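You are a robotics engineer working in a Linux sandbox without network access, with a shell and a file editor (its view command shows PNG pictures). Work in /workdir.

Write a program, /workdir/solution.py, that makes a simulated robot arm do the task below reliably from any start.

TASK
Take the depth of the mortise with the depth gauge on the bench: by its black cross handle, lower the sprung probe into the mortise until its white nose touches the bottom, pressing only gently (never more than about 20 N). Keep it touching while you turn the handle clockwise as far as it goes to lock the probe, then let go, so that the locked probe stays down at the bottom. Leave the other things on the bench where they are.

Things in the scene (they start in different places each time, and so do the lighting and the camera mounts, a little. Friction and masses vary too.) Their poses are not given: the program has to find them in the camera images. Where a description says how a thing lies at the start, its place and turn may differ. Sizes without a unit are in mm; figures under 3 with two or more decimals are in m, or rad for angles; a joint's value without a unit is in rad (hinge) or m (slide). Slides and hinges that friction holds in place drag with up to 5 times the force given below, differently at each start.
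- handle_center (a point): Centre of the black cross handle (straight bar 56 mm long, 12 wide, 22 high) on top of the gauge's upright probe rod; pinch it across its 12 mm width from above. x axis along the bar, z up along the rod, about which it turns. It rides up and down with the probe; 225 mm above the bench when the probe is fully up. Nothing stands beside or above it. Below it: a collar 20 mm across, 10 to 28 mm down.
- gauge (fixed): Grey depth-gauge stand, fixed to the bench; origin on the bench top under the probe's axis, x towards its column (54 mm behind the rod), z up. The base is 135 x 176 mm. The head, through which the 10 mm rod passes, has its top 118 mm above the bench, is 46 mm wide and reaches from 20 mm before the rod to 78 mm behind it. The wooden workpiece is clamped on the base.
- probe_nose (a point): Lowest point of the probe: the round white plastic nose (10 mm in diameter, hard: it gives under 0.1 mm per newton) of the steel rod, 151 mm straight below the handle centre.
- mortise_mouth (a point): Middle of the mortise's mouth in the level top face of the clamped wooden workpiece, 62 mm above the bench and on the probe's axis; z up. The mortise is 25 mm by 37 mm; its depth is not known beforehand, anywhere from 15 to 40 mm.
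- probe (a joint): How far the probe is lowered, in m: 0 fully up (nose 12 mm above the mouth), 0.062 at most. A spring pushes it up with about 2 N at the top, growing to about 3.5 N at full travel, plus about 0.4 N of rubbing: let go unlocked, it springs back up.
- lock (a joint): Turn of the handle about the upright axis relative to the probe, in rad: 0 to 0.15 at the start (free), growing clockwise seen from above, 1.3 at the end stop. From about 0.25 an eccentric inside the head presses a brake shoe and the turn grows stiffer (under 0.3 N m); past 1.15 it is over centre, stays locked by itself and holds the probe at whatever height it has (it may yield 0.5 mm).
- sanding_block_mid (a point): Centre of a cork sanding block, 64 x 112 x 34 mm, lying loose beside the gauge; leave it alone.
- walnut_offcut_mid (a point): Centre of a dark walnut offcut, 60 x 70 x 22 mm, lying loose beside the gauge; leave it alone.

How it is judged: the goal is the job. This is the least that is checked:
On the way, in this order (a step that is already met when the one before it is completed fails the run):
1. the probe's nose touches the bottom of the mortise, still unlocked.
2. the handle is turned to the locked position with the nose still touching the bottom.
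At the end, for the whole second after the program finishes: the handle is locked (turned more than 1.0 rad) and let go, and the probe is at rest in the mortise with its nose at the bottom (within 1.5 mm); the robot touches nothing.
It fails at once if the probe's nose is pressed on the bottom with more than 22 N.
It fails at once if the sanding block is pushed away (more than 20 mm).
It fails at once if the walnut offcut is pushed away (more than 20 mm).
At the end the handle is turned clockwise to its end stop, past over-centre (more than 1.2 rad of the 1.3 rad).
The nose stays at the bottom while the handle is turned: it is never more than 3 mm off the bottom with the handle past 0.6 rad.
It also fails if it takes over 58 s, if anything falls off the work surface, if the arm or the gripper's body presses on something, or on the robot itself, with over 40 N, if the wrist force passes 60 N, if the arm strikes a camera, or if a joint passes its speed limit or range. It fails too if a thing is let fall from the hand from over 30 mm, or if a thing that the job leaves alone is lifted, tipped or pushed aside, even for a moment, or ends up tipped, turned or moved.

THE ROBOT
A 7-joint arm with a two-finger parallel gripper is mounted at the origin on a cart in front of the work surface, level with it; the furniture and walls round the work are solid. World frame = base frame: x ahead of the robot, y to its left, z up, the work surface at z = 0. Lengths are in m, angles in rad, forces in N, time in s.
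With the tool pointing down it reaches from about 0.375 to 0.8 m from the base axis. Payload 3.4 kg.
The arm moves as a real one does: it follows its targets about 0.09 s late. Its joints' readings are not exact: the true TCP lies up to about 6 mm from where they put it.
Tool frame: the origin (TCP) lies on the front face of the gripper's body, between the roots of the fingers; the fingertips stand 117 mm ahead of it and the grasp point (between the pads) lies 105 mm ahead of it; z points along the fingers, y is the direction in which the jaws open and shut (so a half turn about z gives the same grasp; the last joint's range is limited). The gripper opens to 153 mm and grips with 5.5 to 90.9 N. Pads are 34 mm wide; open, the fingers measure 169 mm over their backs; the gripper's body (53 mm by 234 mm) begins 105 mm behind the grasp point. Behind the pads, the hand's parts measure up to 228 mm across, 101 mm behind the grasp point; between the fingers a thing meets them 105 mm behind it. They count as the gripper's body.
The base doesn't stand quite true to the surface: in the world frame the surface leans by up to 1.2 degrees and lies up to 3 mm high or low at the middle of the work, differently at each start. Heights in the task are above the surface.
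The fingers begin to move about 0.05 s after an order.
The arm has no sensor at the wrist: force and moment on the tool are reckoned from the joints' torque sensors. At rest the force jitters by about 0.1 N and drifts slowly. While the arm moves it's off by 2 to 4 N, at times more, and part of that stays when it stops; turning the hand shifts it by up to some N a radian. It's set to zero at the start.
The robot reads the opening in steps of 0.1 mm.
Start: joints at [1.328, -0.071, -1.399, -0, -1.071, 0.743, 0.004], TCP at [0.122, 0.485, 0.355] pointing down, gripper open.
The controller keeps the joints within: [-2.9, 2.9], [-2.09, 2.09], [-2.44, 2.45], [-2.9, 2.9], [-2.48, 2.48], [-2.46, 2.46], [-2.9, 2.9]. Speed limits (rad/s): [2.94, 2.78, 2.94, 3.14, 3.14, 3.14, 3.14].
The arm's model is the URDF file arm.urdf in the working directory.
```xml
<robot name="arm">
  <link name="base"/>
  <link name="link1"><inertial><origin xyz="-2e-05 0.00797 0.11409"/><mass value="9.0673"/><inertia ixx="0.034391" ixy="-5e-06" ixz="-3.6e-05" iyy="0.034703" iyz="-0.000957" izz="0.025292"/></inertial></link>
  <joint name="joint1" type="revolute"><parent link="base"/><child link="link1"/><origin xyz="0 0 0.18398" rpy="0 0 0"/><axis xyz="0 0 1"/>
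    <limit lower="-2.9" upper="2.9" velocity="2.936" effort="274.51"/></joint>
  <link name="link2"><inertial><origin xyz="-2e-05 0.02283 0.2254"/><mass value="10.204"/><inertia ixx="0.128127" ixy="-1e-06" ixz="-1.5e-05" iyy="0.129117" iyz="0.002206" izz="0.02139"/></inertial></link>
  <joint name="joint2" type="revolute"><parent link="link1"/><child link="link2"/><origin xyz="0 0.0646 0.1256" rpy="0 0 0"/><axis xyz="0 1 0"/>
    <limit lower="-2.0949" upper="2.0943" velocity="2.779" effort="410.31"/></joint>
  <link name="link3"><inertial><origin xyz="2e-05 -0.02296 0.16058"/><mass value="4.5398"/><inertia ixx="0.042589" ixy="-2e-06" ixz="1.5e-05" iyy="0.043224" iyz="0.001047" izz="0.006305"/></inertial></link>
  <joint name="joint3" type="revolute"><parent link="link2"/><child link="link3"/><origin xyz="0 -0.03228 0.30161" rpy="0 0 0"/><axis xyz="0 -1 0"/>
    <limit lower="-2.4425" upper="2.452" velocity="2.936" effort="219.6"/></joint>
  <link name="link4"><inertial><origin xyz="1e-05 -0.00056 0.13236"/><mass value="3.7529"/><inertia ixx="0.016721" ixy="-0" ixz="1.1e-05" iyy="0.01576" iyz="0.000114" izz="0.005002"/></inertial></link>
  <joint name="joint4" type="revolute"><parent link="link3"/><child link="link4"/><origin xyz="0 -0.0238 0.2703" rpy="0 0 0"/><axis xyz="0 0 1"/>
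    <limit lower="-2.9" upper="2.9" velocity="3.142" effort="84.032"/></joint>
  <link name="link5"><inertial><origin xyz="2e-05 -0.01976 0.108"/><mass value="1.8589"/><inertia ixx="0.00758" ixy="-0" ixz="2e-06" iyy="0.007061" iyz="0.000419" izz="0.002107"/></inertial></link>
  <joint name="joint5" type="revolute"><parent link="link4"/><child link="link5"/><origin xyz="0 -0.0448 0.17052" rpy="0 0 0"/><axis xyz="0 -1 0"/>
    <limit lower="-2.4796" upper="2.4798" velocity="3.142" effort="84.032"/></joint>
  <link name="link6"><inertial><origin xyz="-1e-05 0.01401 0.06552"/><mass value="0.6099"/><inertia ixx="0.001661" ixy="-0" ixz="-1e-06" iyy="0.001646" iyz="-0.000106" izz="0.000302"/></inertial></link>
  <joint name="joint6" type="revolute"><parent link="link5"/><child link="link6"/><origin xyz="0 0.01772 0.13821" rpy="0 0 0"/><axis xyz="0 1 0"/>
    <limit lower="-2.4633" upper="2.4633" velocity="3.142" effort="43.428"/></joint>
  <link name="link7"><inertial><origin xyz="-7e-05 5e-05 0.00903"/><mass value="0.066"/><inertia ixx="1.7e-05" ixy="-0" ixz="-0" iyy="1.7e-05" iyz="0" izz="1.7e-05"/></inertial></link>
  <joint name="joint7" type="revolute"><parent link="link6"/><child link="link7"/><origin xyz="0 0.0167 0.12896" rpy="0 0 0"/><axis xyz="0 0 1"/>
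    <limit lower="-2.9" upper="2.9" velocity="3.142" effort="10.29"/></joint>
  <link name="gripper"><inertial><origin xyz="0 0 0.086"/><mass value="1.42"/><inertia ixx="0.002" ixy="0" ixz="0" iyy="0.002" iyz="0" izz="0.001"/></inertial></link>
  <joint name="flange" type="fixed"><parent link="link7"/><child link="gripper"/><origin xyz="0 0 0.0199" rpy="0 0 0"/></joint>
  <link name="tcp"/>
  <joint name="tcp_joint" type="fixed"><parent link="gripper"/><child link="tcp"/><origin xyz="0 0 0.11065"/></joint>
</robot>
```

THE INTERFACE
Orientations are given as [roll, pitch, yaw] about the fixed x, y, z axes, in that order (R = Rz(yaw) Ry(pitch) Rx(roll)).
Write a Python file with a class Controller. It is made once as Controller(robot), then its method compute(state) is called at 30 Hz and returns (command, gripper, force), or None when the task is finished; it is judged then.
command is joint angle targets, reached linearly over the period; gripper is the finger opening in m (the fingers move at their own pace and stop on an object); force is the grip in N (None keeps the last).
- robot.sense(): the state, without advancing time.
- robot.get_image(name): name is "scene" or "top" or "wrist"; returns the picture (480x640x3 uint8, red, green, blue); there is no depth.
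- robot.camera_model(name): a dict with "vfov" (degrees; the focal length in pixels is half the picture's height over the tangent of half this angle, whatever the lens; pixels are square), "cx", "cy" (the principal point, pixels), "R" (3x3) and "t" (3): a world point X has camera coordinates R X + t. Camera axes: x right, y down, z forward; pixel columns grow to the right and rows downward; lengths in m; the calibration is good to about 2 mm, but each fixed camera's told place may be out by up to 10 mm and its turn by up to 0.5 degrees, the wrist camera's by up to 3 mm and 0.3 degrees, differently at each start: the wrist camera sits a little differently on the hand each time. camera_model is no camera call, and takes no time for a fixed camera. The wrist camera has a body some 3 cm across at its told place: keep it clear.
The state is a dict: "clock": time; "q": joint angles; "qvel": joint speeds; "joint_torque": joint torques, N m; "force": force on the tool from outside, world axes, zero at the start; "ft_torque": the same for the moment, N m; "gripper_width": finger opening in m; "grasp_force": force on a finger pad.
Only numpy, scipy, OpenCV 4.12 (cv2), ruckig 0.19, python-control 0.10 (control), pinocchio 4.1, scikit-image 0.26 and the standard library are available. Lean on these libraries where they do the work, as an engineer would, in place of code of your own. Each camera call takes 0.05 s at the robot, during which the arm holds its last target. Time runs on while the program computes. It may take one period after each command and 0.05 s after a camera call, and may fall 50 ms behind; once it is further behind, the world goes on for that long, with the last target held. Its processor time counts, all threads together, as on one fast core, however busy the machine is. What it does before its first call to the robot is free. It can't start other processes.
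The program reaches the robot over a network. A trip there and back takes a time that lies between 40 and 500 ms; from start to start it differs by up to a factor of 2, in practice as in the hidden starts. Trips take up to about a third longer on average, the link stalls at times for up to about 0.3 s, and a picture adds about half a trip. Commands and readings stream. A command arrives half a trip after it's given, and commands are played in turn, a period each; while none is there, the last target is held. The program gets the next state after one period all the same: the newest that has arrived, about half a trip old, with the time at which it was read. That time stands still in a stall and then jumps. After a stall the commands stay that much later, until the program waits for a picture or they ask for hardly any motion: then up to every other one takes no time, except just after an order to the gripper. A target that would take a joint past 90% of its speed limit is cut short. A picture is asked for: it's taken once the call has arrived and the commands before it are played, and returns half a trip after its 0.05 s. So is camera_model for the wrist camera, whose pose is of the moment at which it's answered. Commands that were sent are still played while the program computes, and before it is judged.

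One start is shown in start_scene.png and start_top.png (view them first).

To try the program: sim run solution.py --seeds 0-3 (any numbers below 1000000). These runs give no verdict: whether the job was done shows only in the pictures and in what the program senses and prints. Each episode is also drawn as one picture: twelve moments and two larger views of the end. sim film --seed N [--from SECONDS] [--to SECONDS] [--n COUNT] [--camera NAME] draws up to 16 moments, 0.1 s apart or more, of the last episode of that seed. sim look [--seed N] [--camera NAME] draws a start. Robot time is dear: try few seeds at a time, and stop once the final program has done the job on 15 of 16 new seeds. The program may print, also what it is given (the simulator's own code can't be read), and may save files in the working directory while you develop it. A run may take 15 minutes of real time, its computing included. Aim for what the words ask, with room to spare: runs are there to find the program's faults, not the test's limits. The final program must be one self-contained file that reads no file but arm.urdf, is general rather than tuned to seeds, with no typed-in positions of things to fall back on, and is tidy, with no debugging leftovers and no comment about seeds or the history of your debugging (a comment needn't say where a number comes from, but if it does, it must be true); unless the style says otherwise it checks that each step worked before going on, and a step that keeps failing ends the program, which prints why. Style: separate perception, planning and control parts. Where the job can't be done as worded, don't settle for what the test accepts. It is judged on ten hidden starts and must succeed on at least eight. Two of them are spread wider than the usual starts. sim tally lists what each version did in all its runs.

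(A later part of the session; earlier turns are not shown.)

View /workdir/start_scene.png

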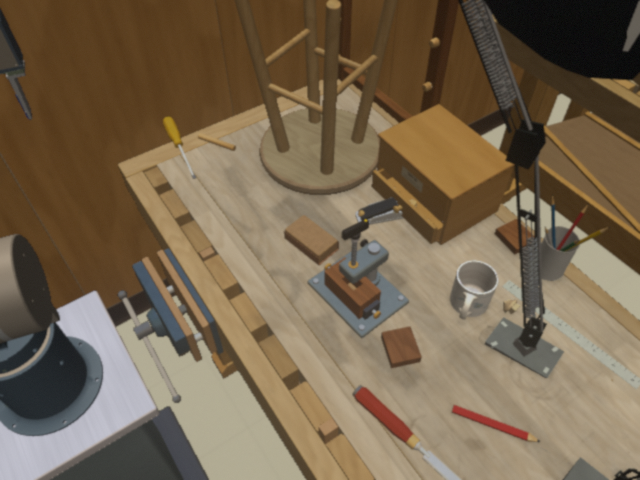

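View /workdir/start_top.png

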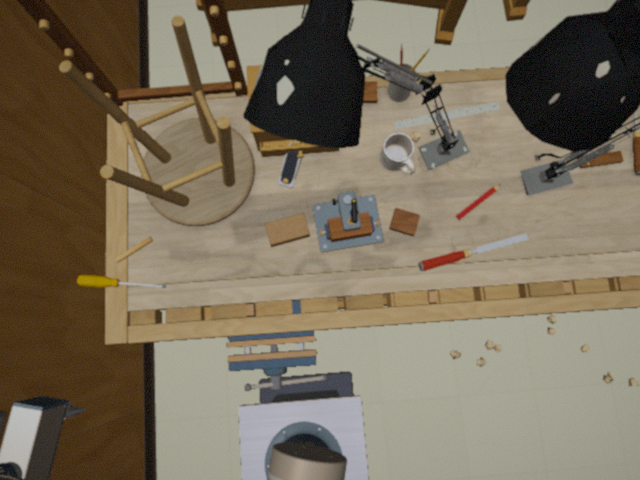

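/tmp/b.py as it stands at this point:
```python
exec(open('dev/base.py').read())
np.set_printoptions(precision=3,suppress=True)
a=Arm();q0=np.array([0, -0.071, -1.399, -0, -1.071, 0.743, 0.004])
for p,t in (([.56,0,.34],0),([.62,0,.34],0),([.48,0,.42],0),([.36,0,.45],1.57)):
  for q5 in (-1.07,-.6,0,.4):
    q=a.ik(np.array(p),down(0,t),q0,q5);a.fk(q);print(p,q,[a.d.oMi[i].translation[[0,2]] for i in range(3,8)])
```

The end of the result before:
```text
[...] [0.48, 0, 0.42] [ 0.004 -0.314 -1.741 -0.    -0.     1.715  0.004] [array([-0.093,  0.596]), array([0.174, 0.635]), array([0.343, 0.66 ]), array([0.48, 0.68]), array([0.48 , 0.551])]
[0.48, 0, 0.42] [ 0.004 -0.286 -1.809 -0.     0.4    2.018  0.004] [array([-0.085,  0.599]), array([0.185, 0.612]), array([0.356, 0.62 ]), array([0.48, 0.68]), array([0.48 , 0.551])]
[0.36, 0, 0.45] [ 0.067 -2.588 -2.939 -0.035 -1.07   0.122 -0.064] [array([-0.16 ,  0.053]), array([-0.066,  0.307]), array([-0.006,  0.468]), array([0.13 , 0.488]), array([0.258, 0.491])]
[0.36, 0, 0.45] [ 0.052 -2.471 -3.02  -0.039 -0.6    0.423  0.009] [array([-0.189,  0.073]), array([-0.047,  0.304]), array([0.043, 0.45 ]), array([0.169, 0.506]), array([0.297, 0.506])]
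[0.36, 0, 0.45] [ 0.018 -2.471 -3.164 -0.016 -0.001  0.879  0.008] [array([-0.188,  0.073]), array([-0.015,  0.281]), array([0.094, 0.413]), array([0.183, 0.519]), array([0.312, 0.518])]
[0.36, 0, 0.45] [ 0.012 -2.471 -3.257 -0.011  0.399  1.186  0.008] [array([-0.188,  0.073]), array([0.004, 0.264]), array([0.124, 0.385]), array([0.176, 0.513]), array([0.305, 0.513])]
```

```bash
cd /workdir; cat > /tmp/b.py <<'E'
exec(open('dev/base.py').read())
np.set_printoptions(precision=3,suppress=True)
a=Arm()
for q in ([1.5,-.3,-1.87,1.57,-1.0,1.25,-1.57],[1.5,-.3,-1.87,-1.57,-1.0,1.25,1.57]): print(*a.fk(np.array(q)))
E
python /tmp/b.py
```

```text
[-0.307  0.286  0.587] [[ 0.001  0.572 -0.821]
 [ 0.    -0.821 -0.572]
 [-1.     0.001 -0.001]]
[0.328 0.241 0.608] [[-0.001  0.682  0.732]
 [ 0.     0.732 -0.682]
 [-1.    -0.001 -0.001]]
```

```bash
cd /workdir; cat dev/base.py > dev/ex1.py; cat >> dev/ex1.py <<'E'
class Controller:
    def __init__(s, robot):
        s.r=robot; s.a=Arm(); s.g=None; s.shots=[]
    def compute(s, st):
        s.st=st
        if s.g is None: s.q=st['q'].copy(); s.w=.153; s.g=s.run()
        return next(s.g,None)
    def go(s,q,T):
        q0=s.q; n=int(T*30)
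        for i in range(1,n+1):
            u=i/n; s.q=q0+(q-q0)*(10*u**3-15*u**4+6*u**5); yield s.q,s.w,10
        for i in range(12): yield s.q,s.w,10
    def shot(s):
        im=s.r.get_image('wrist'); m=s.r.camera_model('wrist'); st=s.r.sense(); s.shots.append((im,m,st,s.q)); print(st['clock'],st['force'],st['q']-s.q)
    def run(s):
        yield from s.go(np.array([1.5,-.3,-1.87,-1.57,-1.0,1.25,1.57]),2.5); s.shot()
        q0=np.array([0, -0.071, -1.399, -0, -1.071, 0.743, 0.004])
        yield from s.go(s.a.ik(np.array([.12,.42,.4]),down(1.3),q0+np.eye(7)[0]*1.3,-.4),2.5)
        yield from s.go(s.a.ik(np.array([.44,0,.42]),down(0),q0,-.4),2.5); s.shot()
        s.w=.06
        yield from s.go(s.a.ik(np.array([.52,0,.39]),down(0),q0,-.4),1.5); s.shot()
        yield from s.go(s.a.ik(np.array([.56,0.01,.375]),down(0.25),q0,-.4),1.5); s.shot()
        yield from s.go(s.a.ik(np.array([.56,0.01,.375]),down(-1.3),q0,-.4),1.5); s.shot()
        yield from s.go(s.a.ik(np.array([.56,0.01,.375]),down(-2.7),q0,-.4),1.5); s.shot()
        pickle.dump(s.shots,open('data/ex1.pkl','wb'))
E
sim run dev/ex1.py --seeds 1; python -c "
import pickle,cv2,numpy as np
I=[s[0][...,::-1] for s in pickle.load(open('data/ex1.pkl','rb'))]
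cv2.imwrite('/tmp/m.png',np.vstack([np.hstack(I[i*3:i*3+3]) for i in range(2)]))"
```

View /tmp/m.png

```text
seed 1: ran (19.42 s)
  peaks (forces smoothed over 0.04 s; joint_speed as a share of its limit): {'wrist_N': 1.14, 'joint_speed': 0.6}
  printed:
    3.1583 [-4.42529895  3.71076832 -5.05543777] [-1.19565848e-04  1.10604452e-04  2.25488992e-04  5.48084554e-05
     -3.69667405e-06 -9.45680208e-06  7.20753229e-05]
    9.25 [-3.31259872  2.02683315  0.52266033] [ 6.67603427e-04 -7.02479832e-06  2.44436544e-06  9.99865274e-05
      1.60098901e-04  4.48476133e-06 -6.58514693e-06]
    11.45 [-1.92946153  0.63863969  0.54461139] [-2.24047405e-06 -5.53530612e-04 -2.35906403e-04  1.03020262e-04
     -4.17958600e-05  1.13890568e-05  1.73263922e-06]
    13.6333 [-2.54160378 -0.36327554  0.43984431] [-3.38959184e-05 -2.97267768e-04 -1.41021011e-04 -1.43984496e-05
     -4.07116829e-05 -4.21242186e-05 -8.84332161e-05]
    15.8917 [-4.44971746  3.48422338 -0.94116948] [ 7.79578102e-05 -1.49330245e-05  1.79199015e-05 -1.40276173e-05
     -3.97450457e-05 -6.03194879e-05  1.35464437e-05]
    18.0833 [-1.1545538   5.31201696  0.23774905] [ 8.07997607e-05  3.25385866e-06  2.18987970e-05 -1.71274854e-05
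     -3.96980072e-05 -5.99931324e-05  6.04709021e-05]
seed 1 drawn, picture: /workdir/pics/film_2_1.png
1 run
```

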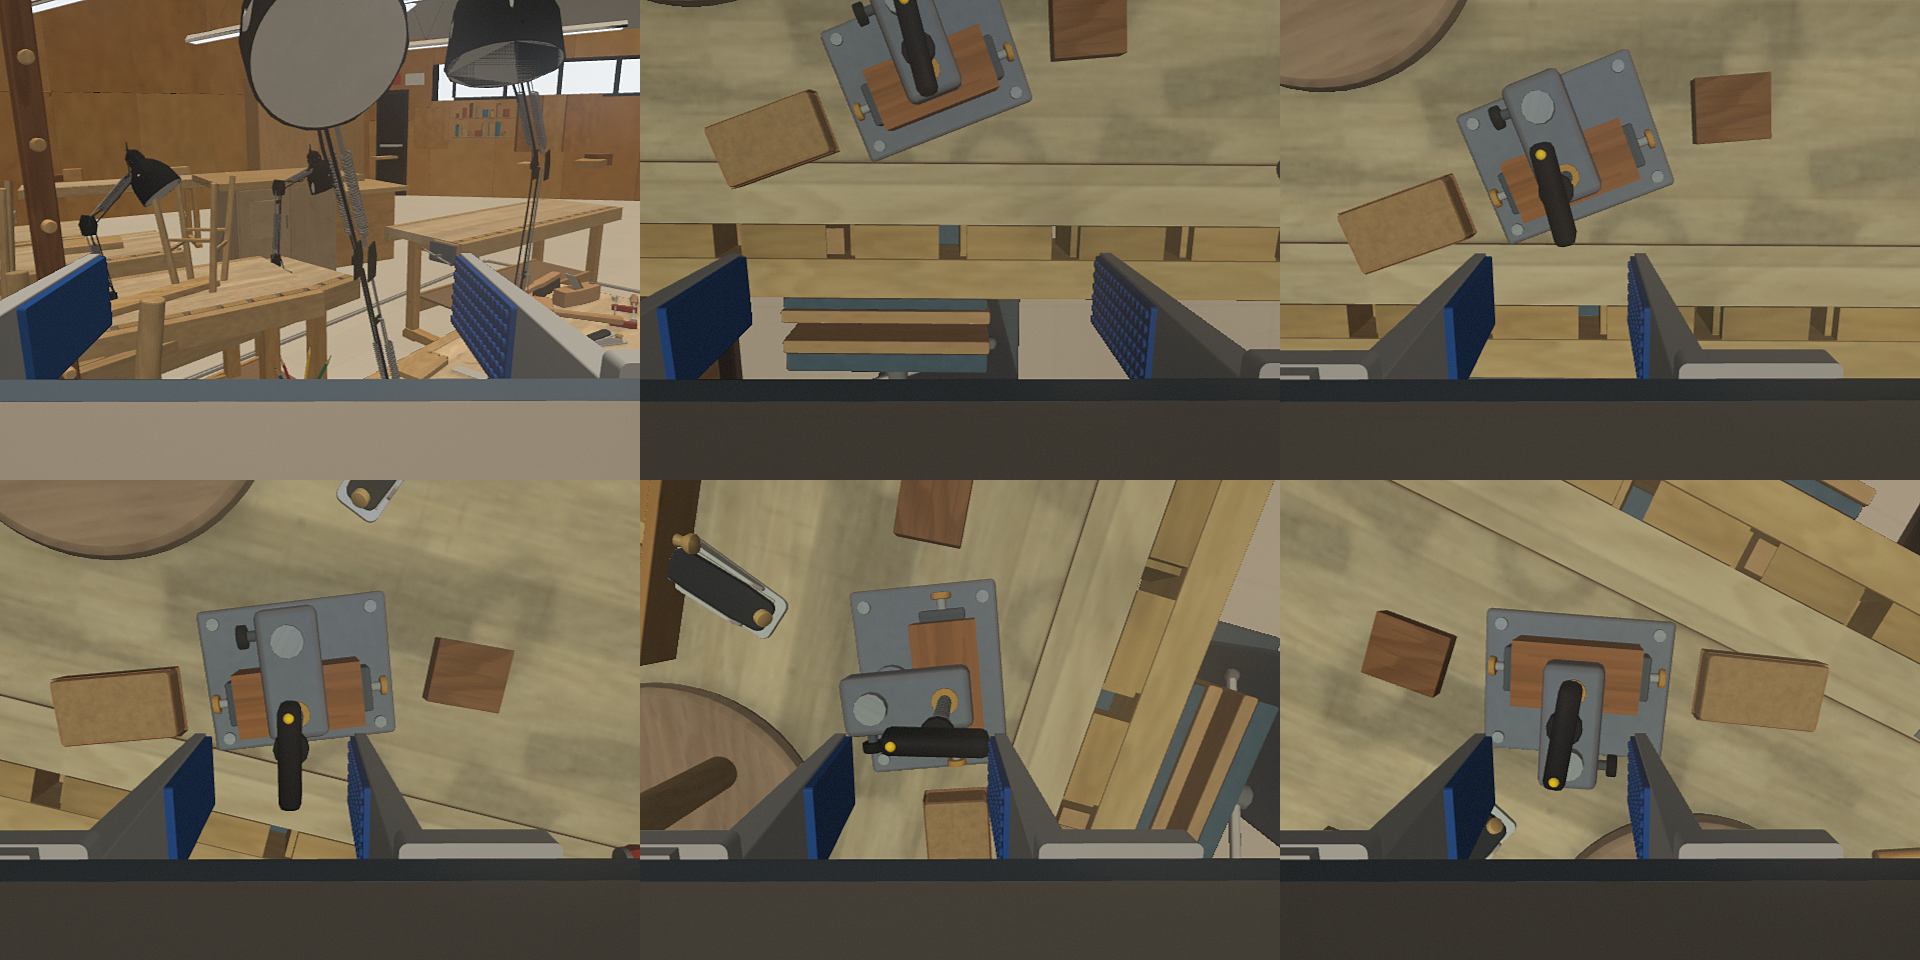

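```bash
cd /workdir; python -c "
import pickle,cv2,numpy as np
I=[s[0][...,::-1] for s in pickle.load(open('data/ex1.pkl','rb'))]
C=[(2,272,195),(3,290,275),(4,292,255),(5,282,255)]
cv2.imwrite('/tmp/m.png',np.hstack([cv2.resize(np.clip(255*(I[i][v-70:v+70,u-70:u+70]/200.)**.6,0,255).astype('uint8'),None,fx=3.5,fy=3.5,interpolation=cv2.INTER_CUBIC) for i,u,v in C]))
print(I[3][290,270:310].tolist()); print(I[3][238,278:300].tolist())"
```

View /tmp/m.png

View /workdir/pics/film_2_1.png

```text
[[107, 144, 156], [107, 143, 157], [109, 146, 158], [108, 146, 157], [107, 143, 157], [107, 146, 159], [116, 154, 167], [89, 118, 128], [40, 51, 56], [20, 25, 23], [34, 34, 37], [27, 31, 33], [28, 31, 32], [30, 34, 34], [33, 35, 36], [30, 32, 37], [33, 37, 38], [32, 35, 36], [32, 34, 35], [33, 37, 38], [31, 38, 39], [35, 40, 41], [33, 37, 36], [34, 36, 40], [33, 36, 40], [28, 32, 34], [33, 37, 40], [30, 33, 38], [29, 33, 36], [29, 34, 35], [27, 27, 29], [38, 48, 52], [54, 71, 80], [47, 60, 68], [45, 55, 61], [49, 61, 70], [50, 62, 73], [48, 62, 75], [55, 74, 88], [66, 90, 107]]
[[22, 27, 30], [30, 35, 39], [30, 31, 35], [32, 32, 33], [30, 46, 53], [37, 118, 145], [37, 148, 183], [39, 161, 195], [39, 171, 204], [39, 179, 204], [52, 192, 206], [50, 192, 204], [41, 182, 204], [43, 175, 207], [41, 169, 207], [36, 123, 152], [36, 57, 65], [38, 35, 36], [34, 35, 39], [36, 37, 39], [38, 40, 44], [31, 35, 37]]
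```

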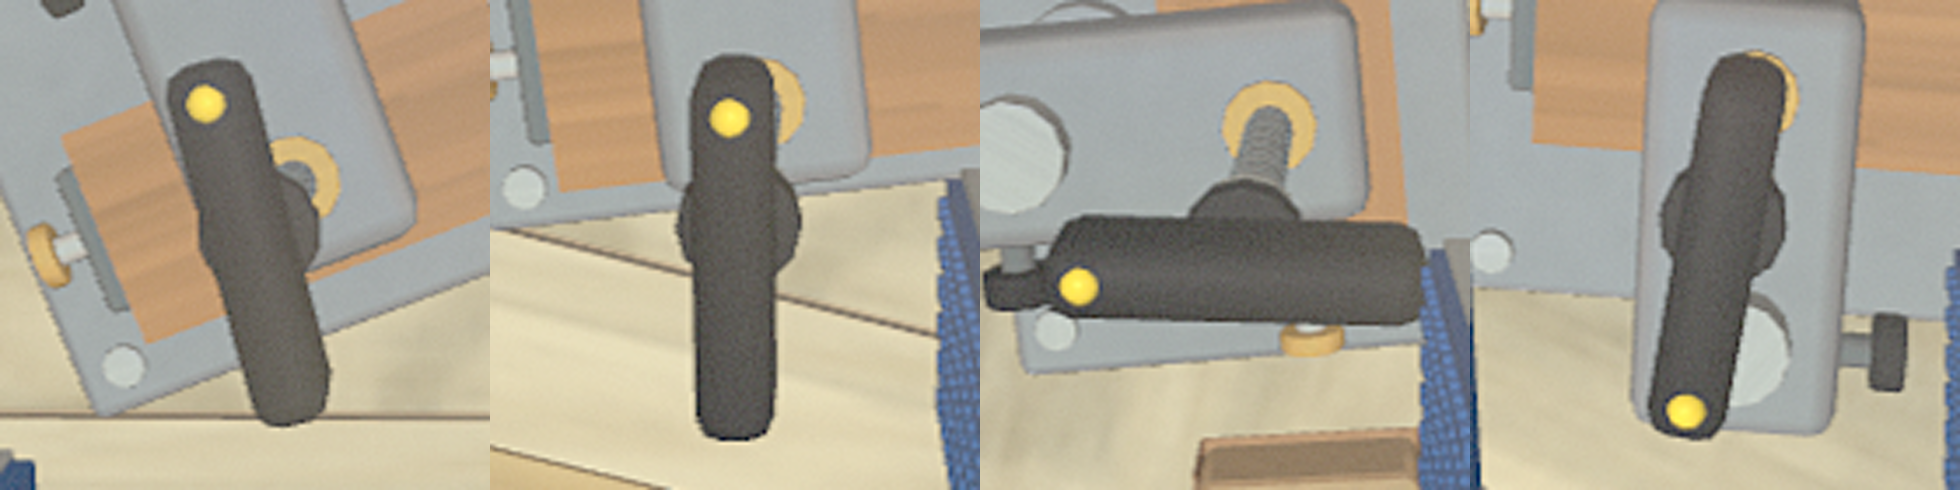

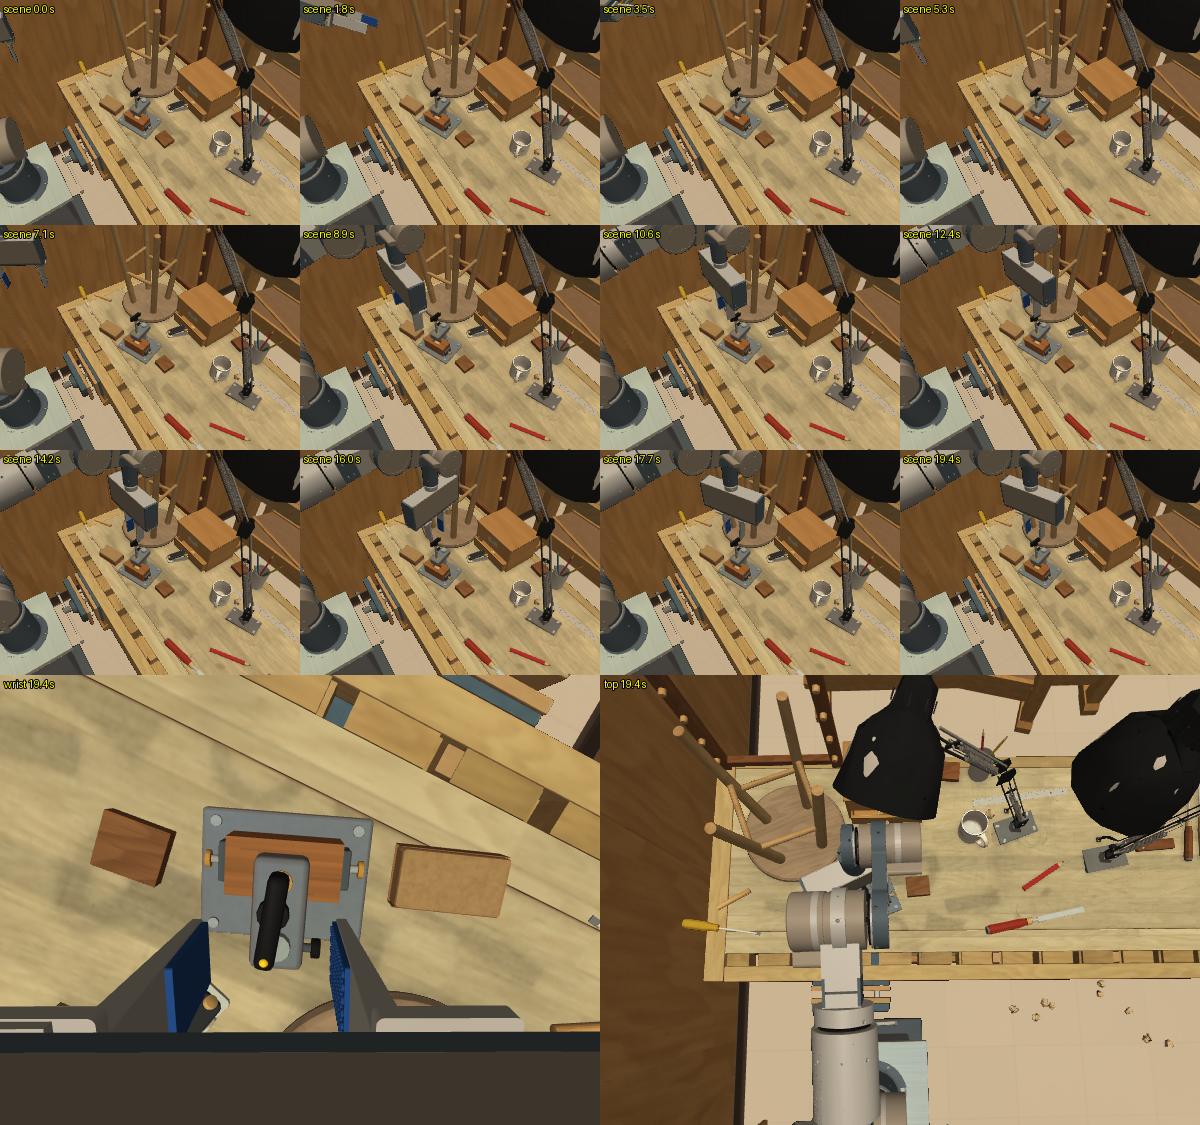

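```bash
cd /workdir; cat > dev/p_head.py <<'E'
"""Take the depth of a mortise with the bench depth gauge, and lock the probe there.

Perception finds the cross handle, planning turns hand poses into joint targets,
and control runs the job step by step, checking each step.
"""
from collections import deque
from dataclasses import dataclass, replace
from itertools import product

import cv2
import numpy as np
import pinocchio as pin
from ruckig import InputParameter, Ruckig, Trajectory
from scipy.optimize import least_squares
from scipy.spatial.transform import Rotation

DT = 1 / 30
UP = np.array([0.0, 0.0, 1.0])

# The gauge.
HANDLE_HEIGHT = 0.225
BAR_SIZE = np.array([0.056, 0.012, 0.022])
BAR_ROUNDING = 0.004
COLLAR_RADIUS = 0.010
COLLAR_SPAN = (-0.028, -0.010)
TRAVEL_RANGE = (0.027, 0.052)       # probe travel to the shallowest and the deepest bottom
TURN_RANGE = (1.15, 1.30)           # turn from where the handle starts to its end stop

# The robot.
REACH = (0.375, 0.8)
FINGERTIP = 0.117


class StepFailed(Exception):
    """A step of the job did not work; the message says why."""


def about_z(angle):
    return Rotation.from_rotvec(angle * UP).as_matrix()


def nearest_half_turn(yaw, reference):
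    """The direction of an undirected line, written as near as possible to the reference."""
    return reference + (yaw - reference + np.pi / 2) % np.pi - np.pi / 2


E
cat > dev/p_perc.py <<'E'
# ---------------------------------------------------------------- perception

@dataclass
class Handle:
    centre: np.ndarray
    yaw: float

    def to_world(self, points):
        return points @ about_z(self.yaw).T + self.centre


class View:
    """A picture, reduced to its brightness, with the camera that took it."""

    def __init__(self, image, model):
        self.brightness = image.max(axis=2).astype(np.float32)
        self.focal = image.shape[0] / 2 / np.tan(np.radians(model["vfov"]) / 2)
        self.principal = np.array([model["cx"], model["cy"]])
        self.R, self.t = np.asarray(model["R"]), np.asarray(model["t"])

    def project(self, points, mount_error=np.zeros(3)):
        seen = points @ self.R.T + self.t + mount_error
        return self.principal + self.focal * seen[..., :2] / seen[..., 2:]

    def sample(self, pixels):
        """Brightness at a 2-D array of pixels; black outside the picture."""
        return cv2.remap(self.brightness, pixels.astype(np.float32), None, cv2.INTER_LINEAR)


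class HandleSearch:
    """Looks for a dark bar of the handle's size in the level plane in which the handle starts."""

    def __init__(self, centre, half_size, cell):
        self.cell = cell
        xs, ys = (c + np.arange(-h, h, cell) for c, h in zip(centre, half_size))
        x, y = np.meshgrid(xs, ys)
        self.points = np.dstack([x, y, np.full_like(x, HANDLE_HEIGHT)])

    def log_brightness(self, view):
        return np.log(view.sample(view.project(self.points)) + 10)

    def patch(self, yaw, along, across, length, width):
        """Kernel that averages over a rectangle given in the bar's frame."""
        half = round(0.05 / self.cell)
        y, x = np.mgrid[-half:half + 1, -half:half + 1] * self.cell
        u, v = x * np.cos(yaw) + y * np.sin(yaw), y * np.cos(yaw) - x * np.sin(yaw)
        inside = (np.clip((length / 2 - abs(u - along)) / self.cell + 0.5, 0, 1)
                  * np.clip((width / 2 - abs(v - across)) / self.cell + 0.5, 0, 1))
        return (inside / inside.sum()).astype(np.float32)

    def bar_contrast(self, view):
        """Per cell: how much darker a bar there is than its darkest flank, and that bar's yaw."""
        plane = self.log_brightness(view)
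        yaws = np.arange(0, np.pi, np.pi / 18)
        scores = []
        for yaw in yaws:
            def mean(*rectangle):
                return cv2.filter2D(plane, -1, self.patch(yaw, *rectangle))
            core = np.maximum(mean(0.012, 0, 0.024, 0.007), mean(-0.012, 0, 0.024, 0.007))
            flanks = [mean(0, s * 0.016, 0.056, 0.008) for s in (1, -1)]
            ends = [mean(s * 0.040, 0, 0.010, 0.020) for s in (1, -1)]
            scores.append(np.min(flanks + ends, axis=0) - core)
        return np.max(scores, axis=0), yaws[np.argmax(scores, axis=0)]

    def dark_spot_nearby(self, view, within):
        """Per cell: the contrast of the darkest handle-sized spot near it."""
        plane = self.log_brightness(view)
        contrast = (cv2.GaussianBlur(plane, (0, 0), 0.030 / self.cell)
                    - cv2.GaussianBlur(plane, (0, 0), 0.005 / self.cell))
        size = 2 * round(within / self.cell) + 1
        return cv2.dilate(contrast, cv2.getStructuringElement(cv2.MORPH_ELLIPSE, (size, size)))

    def best(self, score, yaws, least=0.3):
        cell = np.unravel_index(np.argmax(score), score.shape)
        if score[cell] < least:
            return None
        centre = self.points[cell].copy()
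        return Handle(centre, nearest_half_turn(yaws[cell], np.arctan2(centre[1], centre[0])))


def find_handle_on_bench(top, scene):
    """Rough pose of the handle from the two fixed cameras, or None."""
    search = HandleSearch((np.mean(REACH), 0.0), (0.26, 0.45), 0.003)
    score, yaws = search.bar_contrast(top)
    score = np.minimum(score, search.dark_spot_nearby(scene, within=0.03))
    radius = np.linalg.norm(search.points[..., :2], axis=2)
    return search.best(score * ((radius > REACH[0]) & (radius < REACH[1])), yaws)


def find_handle_near(view, rough):
    """Rough pose of the handle in a wrist picture, near where it is expected, or None."""
    search = HandleSearch(rough.centre[:2], (0.09, 0.09), 0.0015)
    score, yaws = search.bar_contrast(view)
    return search.best(score * (np.linalg.norm(search.points - rough.centre, axis=2) < 0.04), yaws)


class OutlineFit:
    """Fits the handle's outline to wrist pictures.

    Pictures taken with the hand at different turns also show how far the camera is from
    its told place, so that error is fitted too and stays out of the handle's pose.
    """

    MOUNT_SPREAD = 0.002
    HEIGHT_SPREAD = 0.005

    def __init__(self):
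        ball = np.array([[np.cos(a) * np.cos(e), np.sin(a) * np.cos(e), np.sin(e)]
                         for a in np.radians(np.arange(0, 360, 15))
                         for e in np.radians(np.arange(-90, 91, 15))])
        corners = np.array(list(product((1, -1), repeat=3))) * (BAR_SIZE / 2 - BAR_ROUNDING)
        self.bar = (corners[:, None] + BAR_ROUNDING * ball).reshape(-1, 3)
        self.collar = np.array([[COLLAR_RADIUS * np.cos(a), COLLAR_RADIUS * np.sin(a), z]
                                for a in np.radians(np.arange(0, 360, 15)) for z in COLLAR_SPAN])

    def outline(self, view, handle, mount_error):
        """Points of the bar's outline clear of the collar: in the bar, in the picture, normals."""
        pixels = view.project(handle.to_world(self.bar), mount_error)
        hull = cv2.convexHull(pixels.astype(np.float32), returnPoints=False).ravel()
        hull = np.append(hull, hull[0])
        arc = np.r_[0, np.cumsum(np.linalg.norm(np.diff(pixels[hull], axis=0), axis=1))]
        stations = np.linspace(0, arc[-1], 120, endpoint=False)
        points = np.column_stack([np.interp(stations, arc, c) for c in self.bar[hull].T])
        pixels = view.project(handle.to_world(points), mount_error)
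        tangents = np.roll(pixels, -1, axis=0) - np.roll(pixels, 1, axis=0)
        normals = tangents[:, ::-1] * (1, -1) / np.linalg.norm(tangents, axis=1, keepdims=True)
        collar = view.project(handle.to_world(self.collar), mount_error)
        collar = cv2.convexHull(collar.astype(np.float32))
        clear = np.array([cv2.pointPolygonTest(collar, tuple(p), True) < -3 for p in pixels])
        return points[clear], pixels[clear], normals[clear]

    @staticmethod
    def edges(view, pixels, normals, reach, black):
        """Where the picture turns from black to light along each normal, and where it does at all."""
        step = 0.25
        offsets = np.arange(-reach - 2, reach + 2, step)
        profiles = view.sample(pixels[:, None] + offsets[:, None] * normals[:, None])
        rows = np.arange(len(pixels))
        first_light = np.argmax(profiles > 1.5 * black + 8, axis=1)
        light = profiles[rows, np.minimum(first_light + round(1.5 / step), len(offsets) - 1)]
        crossing = np.argmax(profiles > (black + light[:, None]) / 2, axis=1)
        found = (first_light > 0) & (crossing > 0) & (light > 1.8 * black)
        return pixels + (offsets[crossing] - step / 2)[:, None] * normals, found

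    def fit(self, views, handle):
        """The fitted handle, and the share of its outline that agrees in the worst picture."""
        x = np.r_[handle.centre, handle.yaw, np.zeros(3)]
        spine = np.array([[[s, 0, 0.008] for s in np.linspace(-0.02, 0.02, 21)]])

        def misfit(x, match):
            view, points, normals, edges, _ = match
            pixels = view.project(Handle(x[:3], x[3]).to_world(points), x[4:])
            return np.sum((pixels - edges) * normals, axis=1)

        def residuals(x):
            priors = np.r_[x[4:] / self.MOUNT_SPREAD, (x[2] - HANDLE_HEIGHT) / self.HEIGHT_SPREAD]
            return np.concatenate([misfit(x, m) for m in matches] + [priors])

        for reach in (11, 8, 5, 3, 3):
            handle, matches = Handle(x[:3], x[3]), []
            for view in views:
                black = np.median(view.sample(view.project(handle.to_world(spine), x[4:])))
                points, pixels, normals = self.outline(view, handle, x[4:])
                edges, found = self.edges(view, pixels, normals, reach, black)
                matches.append((view, points[found], normals[found], edges[found], len(found)))
            x = least_squares(residuals, x, loss="soft_l1", f_scale=0.7, max_nfev=8,
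                              x_scale=[1, 1, 1, 40, 1, 1, 1]).x
        agreement = min(np.sum(abs(misfit(x, m)) < 1.5) / m[-1] for m in matches)
        #DBG self.dbg=(x,[np.std(misfit(x,m)) for m in matches],matches)
        return Handle(x[:3], x[3]), agreement


E
cat > /tmp/t.py <<'E'
import pickle,glob,time
exec(open('dev/base.py').read())
exec(open('dev/p_head.py').read());exec(open('dev/p_perc.py').read().replace('#DBG ',''))
np.set_printoptions(precision=4,suppress=True)
d=pickle.load(open(glob.glob('data/d0*')[0],'rb'))
t=time.process_time();h=find_handle_on_bench(View(d['top'],d['top_m']),View(d['scene'],d['scene_m']));print(h,time.process_time()-t)
S=pickle.load(open('data/ex1.pkl','rb'));a=Arm()
for im,m,st,q in S:
    p,R=a.fk(st['q']);print(R.T@(-m['R'].T@m['t']-p),Ro.from_matrix(R.T@m['R'].T).as_rotvec())
V=[View(s[0],s[1]) for s in S]
t=time.process_time();h=find_handle_near(V[2],h);print(h,time.process_time()-t)
for r in (.002,.003,.005,.0059,.004):
  BAR_ROUNDING=r;F=OutlineFit();print(r)
  h1,g=F.fit(V[2:3],h)
  for idx in ([2],[2,3,4],[2,3,5],[2,3,4,5]):
    t=time.process_time();h2,g=F.fit([V[i] for i in idx],h1);print(idx,F.dbg[0],np.array(F.dbg[1]),g,time.process_time()-t)
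out=[]
for i,m in zip(idx,F.dbg[2]):
    im=cv2.resize(S[i][0][...,::-1],None,fx=4,fy=4);P=F.outline(V[i],h2,F.dbg[0][4:])[1]
    for p in P: cv2.circle(im,tuple((p*4+1.5).astype(int)),1,(0,0,255),-1)
    for p in m[3]: cv2.circle(im,tuple((p*4+1.5).astype(int)),1,(0,255,0),-1)
    u,v=(P.mean(0)*4).astype(int);out.append(im[v-250:v+250,u-250:u+250])
cv2.imwrite('/tmp/m.png',np.hstack(out))
E
OMP_NUM_THREADS=1 python /tmp/t.py
```

View /tmp/m.png

```text
Handle(centre=array([0.5465, 0.015 , 0.225 ]), yaw=np.float64(0.17453292519943275)) 0.278649429
[-0.0723 -0.0131 -0.0899] [-0.1766  0.1764 -1.5629]
[-0.0723 -0.0131 -0.0899] [-0.1766  0.1764 -1.5629]
[-0.0723 -0.0131 -0.0899] [-0.1767  0.1764 -1.5629]
[-0.0723 -0.0131 -0.0899] [-0.1766  0.1764 -1.5629]
[-0.0723 -0.0131 -0.0899] [-0.1766  0.1764 -1.5629]
[-0.0723 -0.0131 -0.0899] [-0.1766  0.1764 -1.5629]
Handle(centre=array([0.5525, 0.006 , 0.225 ]), yaw=np.float64(0.17453292519943298)) 0.12419795999999994
0.002
[2] [ 0.5532  0.0093  0.2155  0.2534  0.     -0.0001  0.0006] [0.7174] 0.9101123595505618 0.013346130000000067
[2, 3, 4] [ 0.5555  0.0066  0.213   0.2504 -0.0024  0.0037  0.0011] [1.1319 0.7648 0.5158] 0.7045454545454546 0.03379319000000003
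[2, 3, 5] [ 0.5555  0.0064  0.2153  0.2511 -0.0025  0.0029  0.0011] [0.9025 0.8144 0.5817] 0.7528089887640449 0.03140902000000001
[2, 3, 4, 5] [ 0.5554  0.0064  0.2136  0.2508 -0.0026  0.0035  0.0011] [1.1586 0.7051 0.6062 0.5357] 0.6931818181818182 0.03978175999999989
0.003
[2] [ 0.5535  0.009   0.2181  0.2521  0.     -0.0001  0.0005] [0.6161] 0.9310344827586207 0.013291029999999981
[2, 3, 4] [ 0.5556  0.0065  0.2172  0.2499 -0.0023  0.0026  0.001 ] [0.7442 0.5646 0.4091] 0.8390804597701149 0.035221190000000124
[2, 3, 5] [ 0.5555  0.0065  0.2182  0.2512 -0.0023  0.0022  0.001 ] [0.7026 0.6143 0.4009] 0.9080459770114943 0.03316575999999993
[2, 3, 4, 5] [ 0.5555  0.0064  0.2172  0.2506 -0.0024  0.0026  0.001 ] [0.7751 0.5495 0.4272 0.4085] 0.8275862068965517 0.04222733000000001
0.005
[2] [ 0.5542  0.0084  0.2241  0.2524  0.     -0.      0.0001] [0.4262] 0.896551724137931 0.014912660000000022
[2, 3, 4] [ 0.5555  0.0063  0.2235  0.2491 -0.0021  0.0011  0.0005] [0.5726 0.3721 0.5039] 0.8163265306122449 0.031327389999999955
[2, 3, 5] [ 0.5554  0.0064  0.2234  0.2513 -0.002   0.001   0.0005] [0.5063 0.3789 0.214 ] 0.8625 0.031995049999999914
[2, 3, 4, 5] [ 0.5554  0.0064  0.2235  0.2502 -0.002   0.001   0.0004] [0.5652 0.3595 0.5485 0.231 ] 0.8282828282828283 0.04431808999999998
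0.0059
[2] [ 0.5547  0.0081  0.2272  0.2523 -0.      0.0001 -0.0003] [0.5196] 0.872093023255814 0.015416539999999923
[2, 3, 4] [ 0.5555  0.0062  0.2262  0.2485 -0.0021  0.0005 -0.0001] [0.6978 0.586  0.6646] 0.8229166666666666 0.0346809899999998
[2, 3, 5] [ 0.5552  0.0064  0.2258  0.2517 -0.0019  0.0004 -0.    ] [0.6596 0.5938 0.3275] 0.85 0.031712399999999974
[2, 3, 4, 5] [ 0.5553  0.0064  0.2261  0.2496 -0.0019  0.0003 -0.0001] [0.7611 0.5045 0.8176 0.3085] 0.8020833333333334 0.038803750000000026
0.004
[2] [ 0.5538  0.0088  0.2208  0.2523  0.     -0.0001  0.0004] [0.467] 0.9080459770114943 0.013847740000000108
[2, 3, 4] [ 0.5556  0.0064  0.2207  0.2494 -0.0022  0.0018  0.0008] [0.5698 0.4019 0.4336] 0.8712871287128713 0.0327395399999999
[2, 3, 5] [ 0.5555  0.0065  0.2208  0.2513 -0.0022  0.0016  0.0008] [0.5616 0.4038 0.2157] 0.9146341463414634 0.03241788000000012
[2, 3, 4, 5] [ 0.5555  0.0065  0.2207  0.2503 -0.0022  0.0017  0.0008] [0.5636 0.4129 0.3798 0.2366] 0.8712871287128713 0.03979891000000002
```

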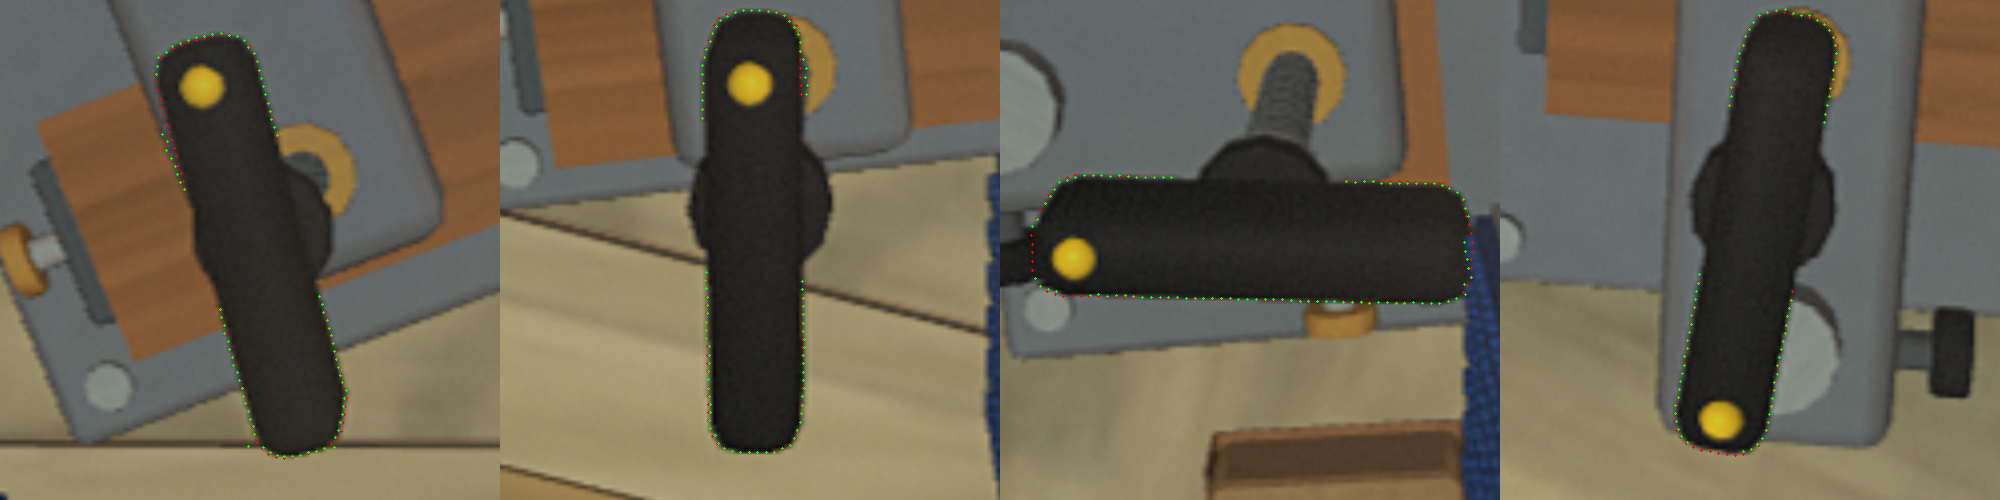

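```bash
cd /workdir; sed -i 's/BAR_ROUNDING = 0.004$/BAR_ROUNDING = 0.0045/' dev/p_head.py
cat > dev/p_plan.py <<'E'
# ------------------------------------------------------------------ planning

@dataclass
class HandPose:
    """The hand pointing down: where the middle of its fingertips is, and its turn."""
    tip: np.ndarray
    yaw: float

    def shifted(self, offset=0.0, turn=0.0):
        return HandPose(self.tip + offset, self.yaw + turn)


class Planner:
    """Kinematics, and joint targets at the control rate."""

    WRIST_BEND = -0.4       # joint 5 is held here, which keeps the forearm low

    def __init__(self):
        self.model = pin.buildModelFromUrdf("arm.urdf")
        self.data = self.model.createData()
        self.tcp = self.model.getFrameId("tcp")

    def tool_frame(self, q):
        pin.framesForwardKinematics(self.model, self.data, q)
        return self.data.oMf[self.tcp].copy()

    def hand_pose(self, q):
        frame = self.tool_frame(q)
        return HandPose(frame.act(FINGERTIP * UP),
                        np.arctan2(-frame.rotation[1, 0], -frame.rotation[0, 0]))

    def joints(self, pose, q):
        """Inverse kinematics, starting from q."""
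        rotation = about_z(pose.yaw) @ np.diag([-1.0, 1.0, -1.0])
        position = pose.tip + FINGERTIP * UP
        for _ in range(100):
            frame = self.tool_frame(q)
            error = np.r_[position - frame.translation, pin.log3(rotation @ frame.rotation.T),
                          self.WRIST_BEND - q[4]]
            if abs(error).max() < 1e-7:
                break
            jacobian = pin.computeFrameJacobian(self.model, self.data, q, self.tcp,
                                                pin.LOCAL_WORLD_ALIGNED)
            step = np.linalg.lstsq(np.vstack([jacobian, np.eye(7)[4]]), error, rcond=1e-4)[0]
            q = q + step * min(1, 0.2 / abs(step).max())
        if abs(error).max() > 1e-4 or np.any(abs(q) > self.model.upperPositionLimit - 0.03):
            raise StepFailed(f"the hand cannot reach {np.round(pose.tip, 3)}")
        return q

    @staticmethod
    def progress(least_time):
        """A smooth run from 0 to 1, one value a period, whose top rate is 1 / least_time."""
        limits = InputParameter(1)
        limits.current_position, limits.target_position = [0.0], [1.0]
        rate = 1 / max(least_time, 0.1)
        limits.max_velocity, limits.max_acceleration, limits.max_jerk = [rate], [3 * rate], [20 * rate]
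        path = Trajectory(1)
        Ruckig(1).calculate(limits, path)
        times = np.linspace(0, path.duration, int(path.duration / DT) + 2)[1:]
        return [path.at_time(t)[0][0] for t in times]

    def swing(self, q, pose, speed=0.9):
        """Joint targets that take the arm round to a far pose."""
        facing = q.copy()
        facing[0] = np.arctan2(pose.tip[1], pose.tip[0])
        change = self.joints(pose, facing) - q
        return [q + s * change for s in self.progress(abs(change).max() / speed)]

    def line(self, start, end, speed, turn_speed):
        """Hand poses along a straight line."""
        offset, turn = end.tip - start.tip, end.yaw - start.yaw
        least_time = max(np.linalg.norm(offset) / speed, abs(turn) / turn_speed)
        return [start.shifted(s * offset, s * turn) for s in self.progress(least_time)]


E
cat > dev/p_exp.py <<'E'
import pickle,time
class Controller:
    def __init__(self, robot):
        self.robot=robot; self.planner=Planner(); self.fit=OutlineFit(); self.job=self.run(); self.log=[]; self.tag=''; self.pics=[]
        self.opening=.09; self.grip=6
    def compute(self,state):
        self.state=state
        c=next(self.job,None)
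        self.log.append((self.tag,state,c,getattr(self,'pose',None)))
        if c is None: pickle.dump((self.log,self.pics),open('data/log_%d.pkl'%(time.time()*10),'wb'))
        return c
    def cmd(self,pose):
        self.pose=pose; self.q=self.planner.joints(pose,self.q); return self.q,self.opening,self.grip
    def hold(self,t):
        for i in range(round(t/DT)): yield self.q,self.opening,self.grip
    def move(self,pose,v=.12,w=1.2):
        for p in self.planner.line(self.pose,pose,v,w): yield self.cmd(p)
    def look(self,c):
        im=self.robot.get_image(c);m=self.robot.camera_model(c);self.pics.append((c,im,m));return View(im,m)
    def run(self):
        self.q=self.state['q']
        h=find_handle_on_bench(self.look('top'),self.look('scene'));print(h)
        out=np.r_[h.centre[:2],0];out/=np.linalg.norm(out)
        self.pose=HandPose(h.centre-.07*out+.04*UP,h.yaw)
        for q in self.planner.swing(self.q,self.pose):
            self.q=q; yield q,self.opening,self.grip
        yield from self.hold(.3)
        V=[self.look('wrist')];h=find_handle_near(V[0],h);h,g=self.fit.fit(V,h);print(h,g)
        yield from self.move(HandPose(h.centre+.005*UP,h.yaw+1.0));yield from self.hold(.3)
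        V.append(self.look('wrist'));h,g=self.fit.fit(V,h);print(h,g)
        yield from self.move(HandPose(h.centre,h.yaw));yield from self.hold(.3)
        V.append(self.look('wrist'));h,g=self.fit.fit(V,h);print(h,g,self.fit.dbg[:2])
        self.opening=.03
        yield from self.move(HandPose(h.centre-.003*UP,h.yaw));self.tag='pre';yield from self.hold(1)
        self.opening=0;self.tag='close';yield from self.hold(1.5)
        self.look('wrist')
        self.tag='fast';yield from self.move(self.pose.shifted(-.022*UP),.015)
        self.tag='slow';F=[]
        for i in range(600):
            yield self.cmd(self.pose.shifted(-.002*DT*UP));F.append(self.state['force'][2])
            if i>40 and F[-1]-np.median(F[-40:-20])>6: break
        self.tag='stop';yield from self.hold(1.5);self.look('wrist')
        self.tag='back'
        for i in range(3):
            yield from self.move(self.pose.shifted(.0002*UP));yield from self.hold(.6)
        self.tag='grip';self.grip=20;yield from self.hold(1)
        self.tag='turn';yield from self.move(self.pose.shifted(turn=-1.1),w=.4)
        self.tag='end';yield from self.move(self.pose.shifted(turn=-.22),w=.1);yield from self.hold(1);self.look('wrist')
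        self.tag='open';self.opening=.07;yield from self.hold(1.2);self.look('wrist')
        yield from self.move(self.pose.shifted(.04*UP));yield from self.hold(.3);self.look('wrist')
E
cat dev/p_head.py dev/p_perc.py dev/p_plan.py dev/p_exp.py | sed 's/#DBG //' > dev/ex2.py; sim run dev/ex2.py --seeds 2; python -c "import matplotlib"
```

```text
seed 2: ran (44.56 s, 0.49 s of it while the program computed)
  peaks (forces smoothed over 0.04 s; joint_speed as a share of its limit): {'wrist_N': 18.33, 'joint_speed': 0.38}
  printed:
    numpy/_core/_methods.py:222: RuntimeWarning: Degrees of freedom <= 0 for slice
      ret = _var(a, axis=axis, dtype=dtype, out=out, ddof=ddof,
    numpy/_core/_methods.py:180: RuntimeWarning: invalid value encountered in divide
      arrmean = um.true_divide(arrmean, div, out=arrmean,
    numpy/_core/_methods.py:214: RuntimeWarning: invalid value encountered in scalar divide
      ret = ret.dtype.type(ret / rcount)
    Handle(centre=array([ 0.6005, -0.129 ,  0.225 ]), yaw=np.float64(-0.34906585039886573))
    Handle(centre=array([ 0.58321291, -0.13109228,  0.20087008]), yaw=np.float64(-0.5409364688387783)) 0.36046511627906974
    Handle(centre=array([ 0.58895349, -0.13071596,  0.2212982 ]), yaw=np.float64(-0.37424351146199847)) 0.0
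    Handle(centre=array([ 0.58933328, -0.12911894,  0.22042027]), yaw=np.float64(-0.38042844030070516)) 0.43902439024390244 (array([ 0.58933328, -0.12911894,  0.22042027, -0.38042844,  0.00112401,
            0.00123757,  0.00079254]), [np.float64(0.8569485098890509), np.float64(0.33166771509049403), np.float64(1.3908113288315196)])
seed 2 drawn, picture: /workdir/pics/film_3_2.png
1 run
```

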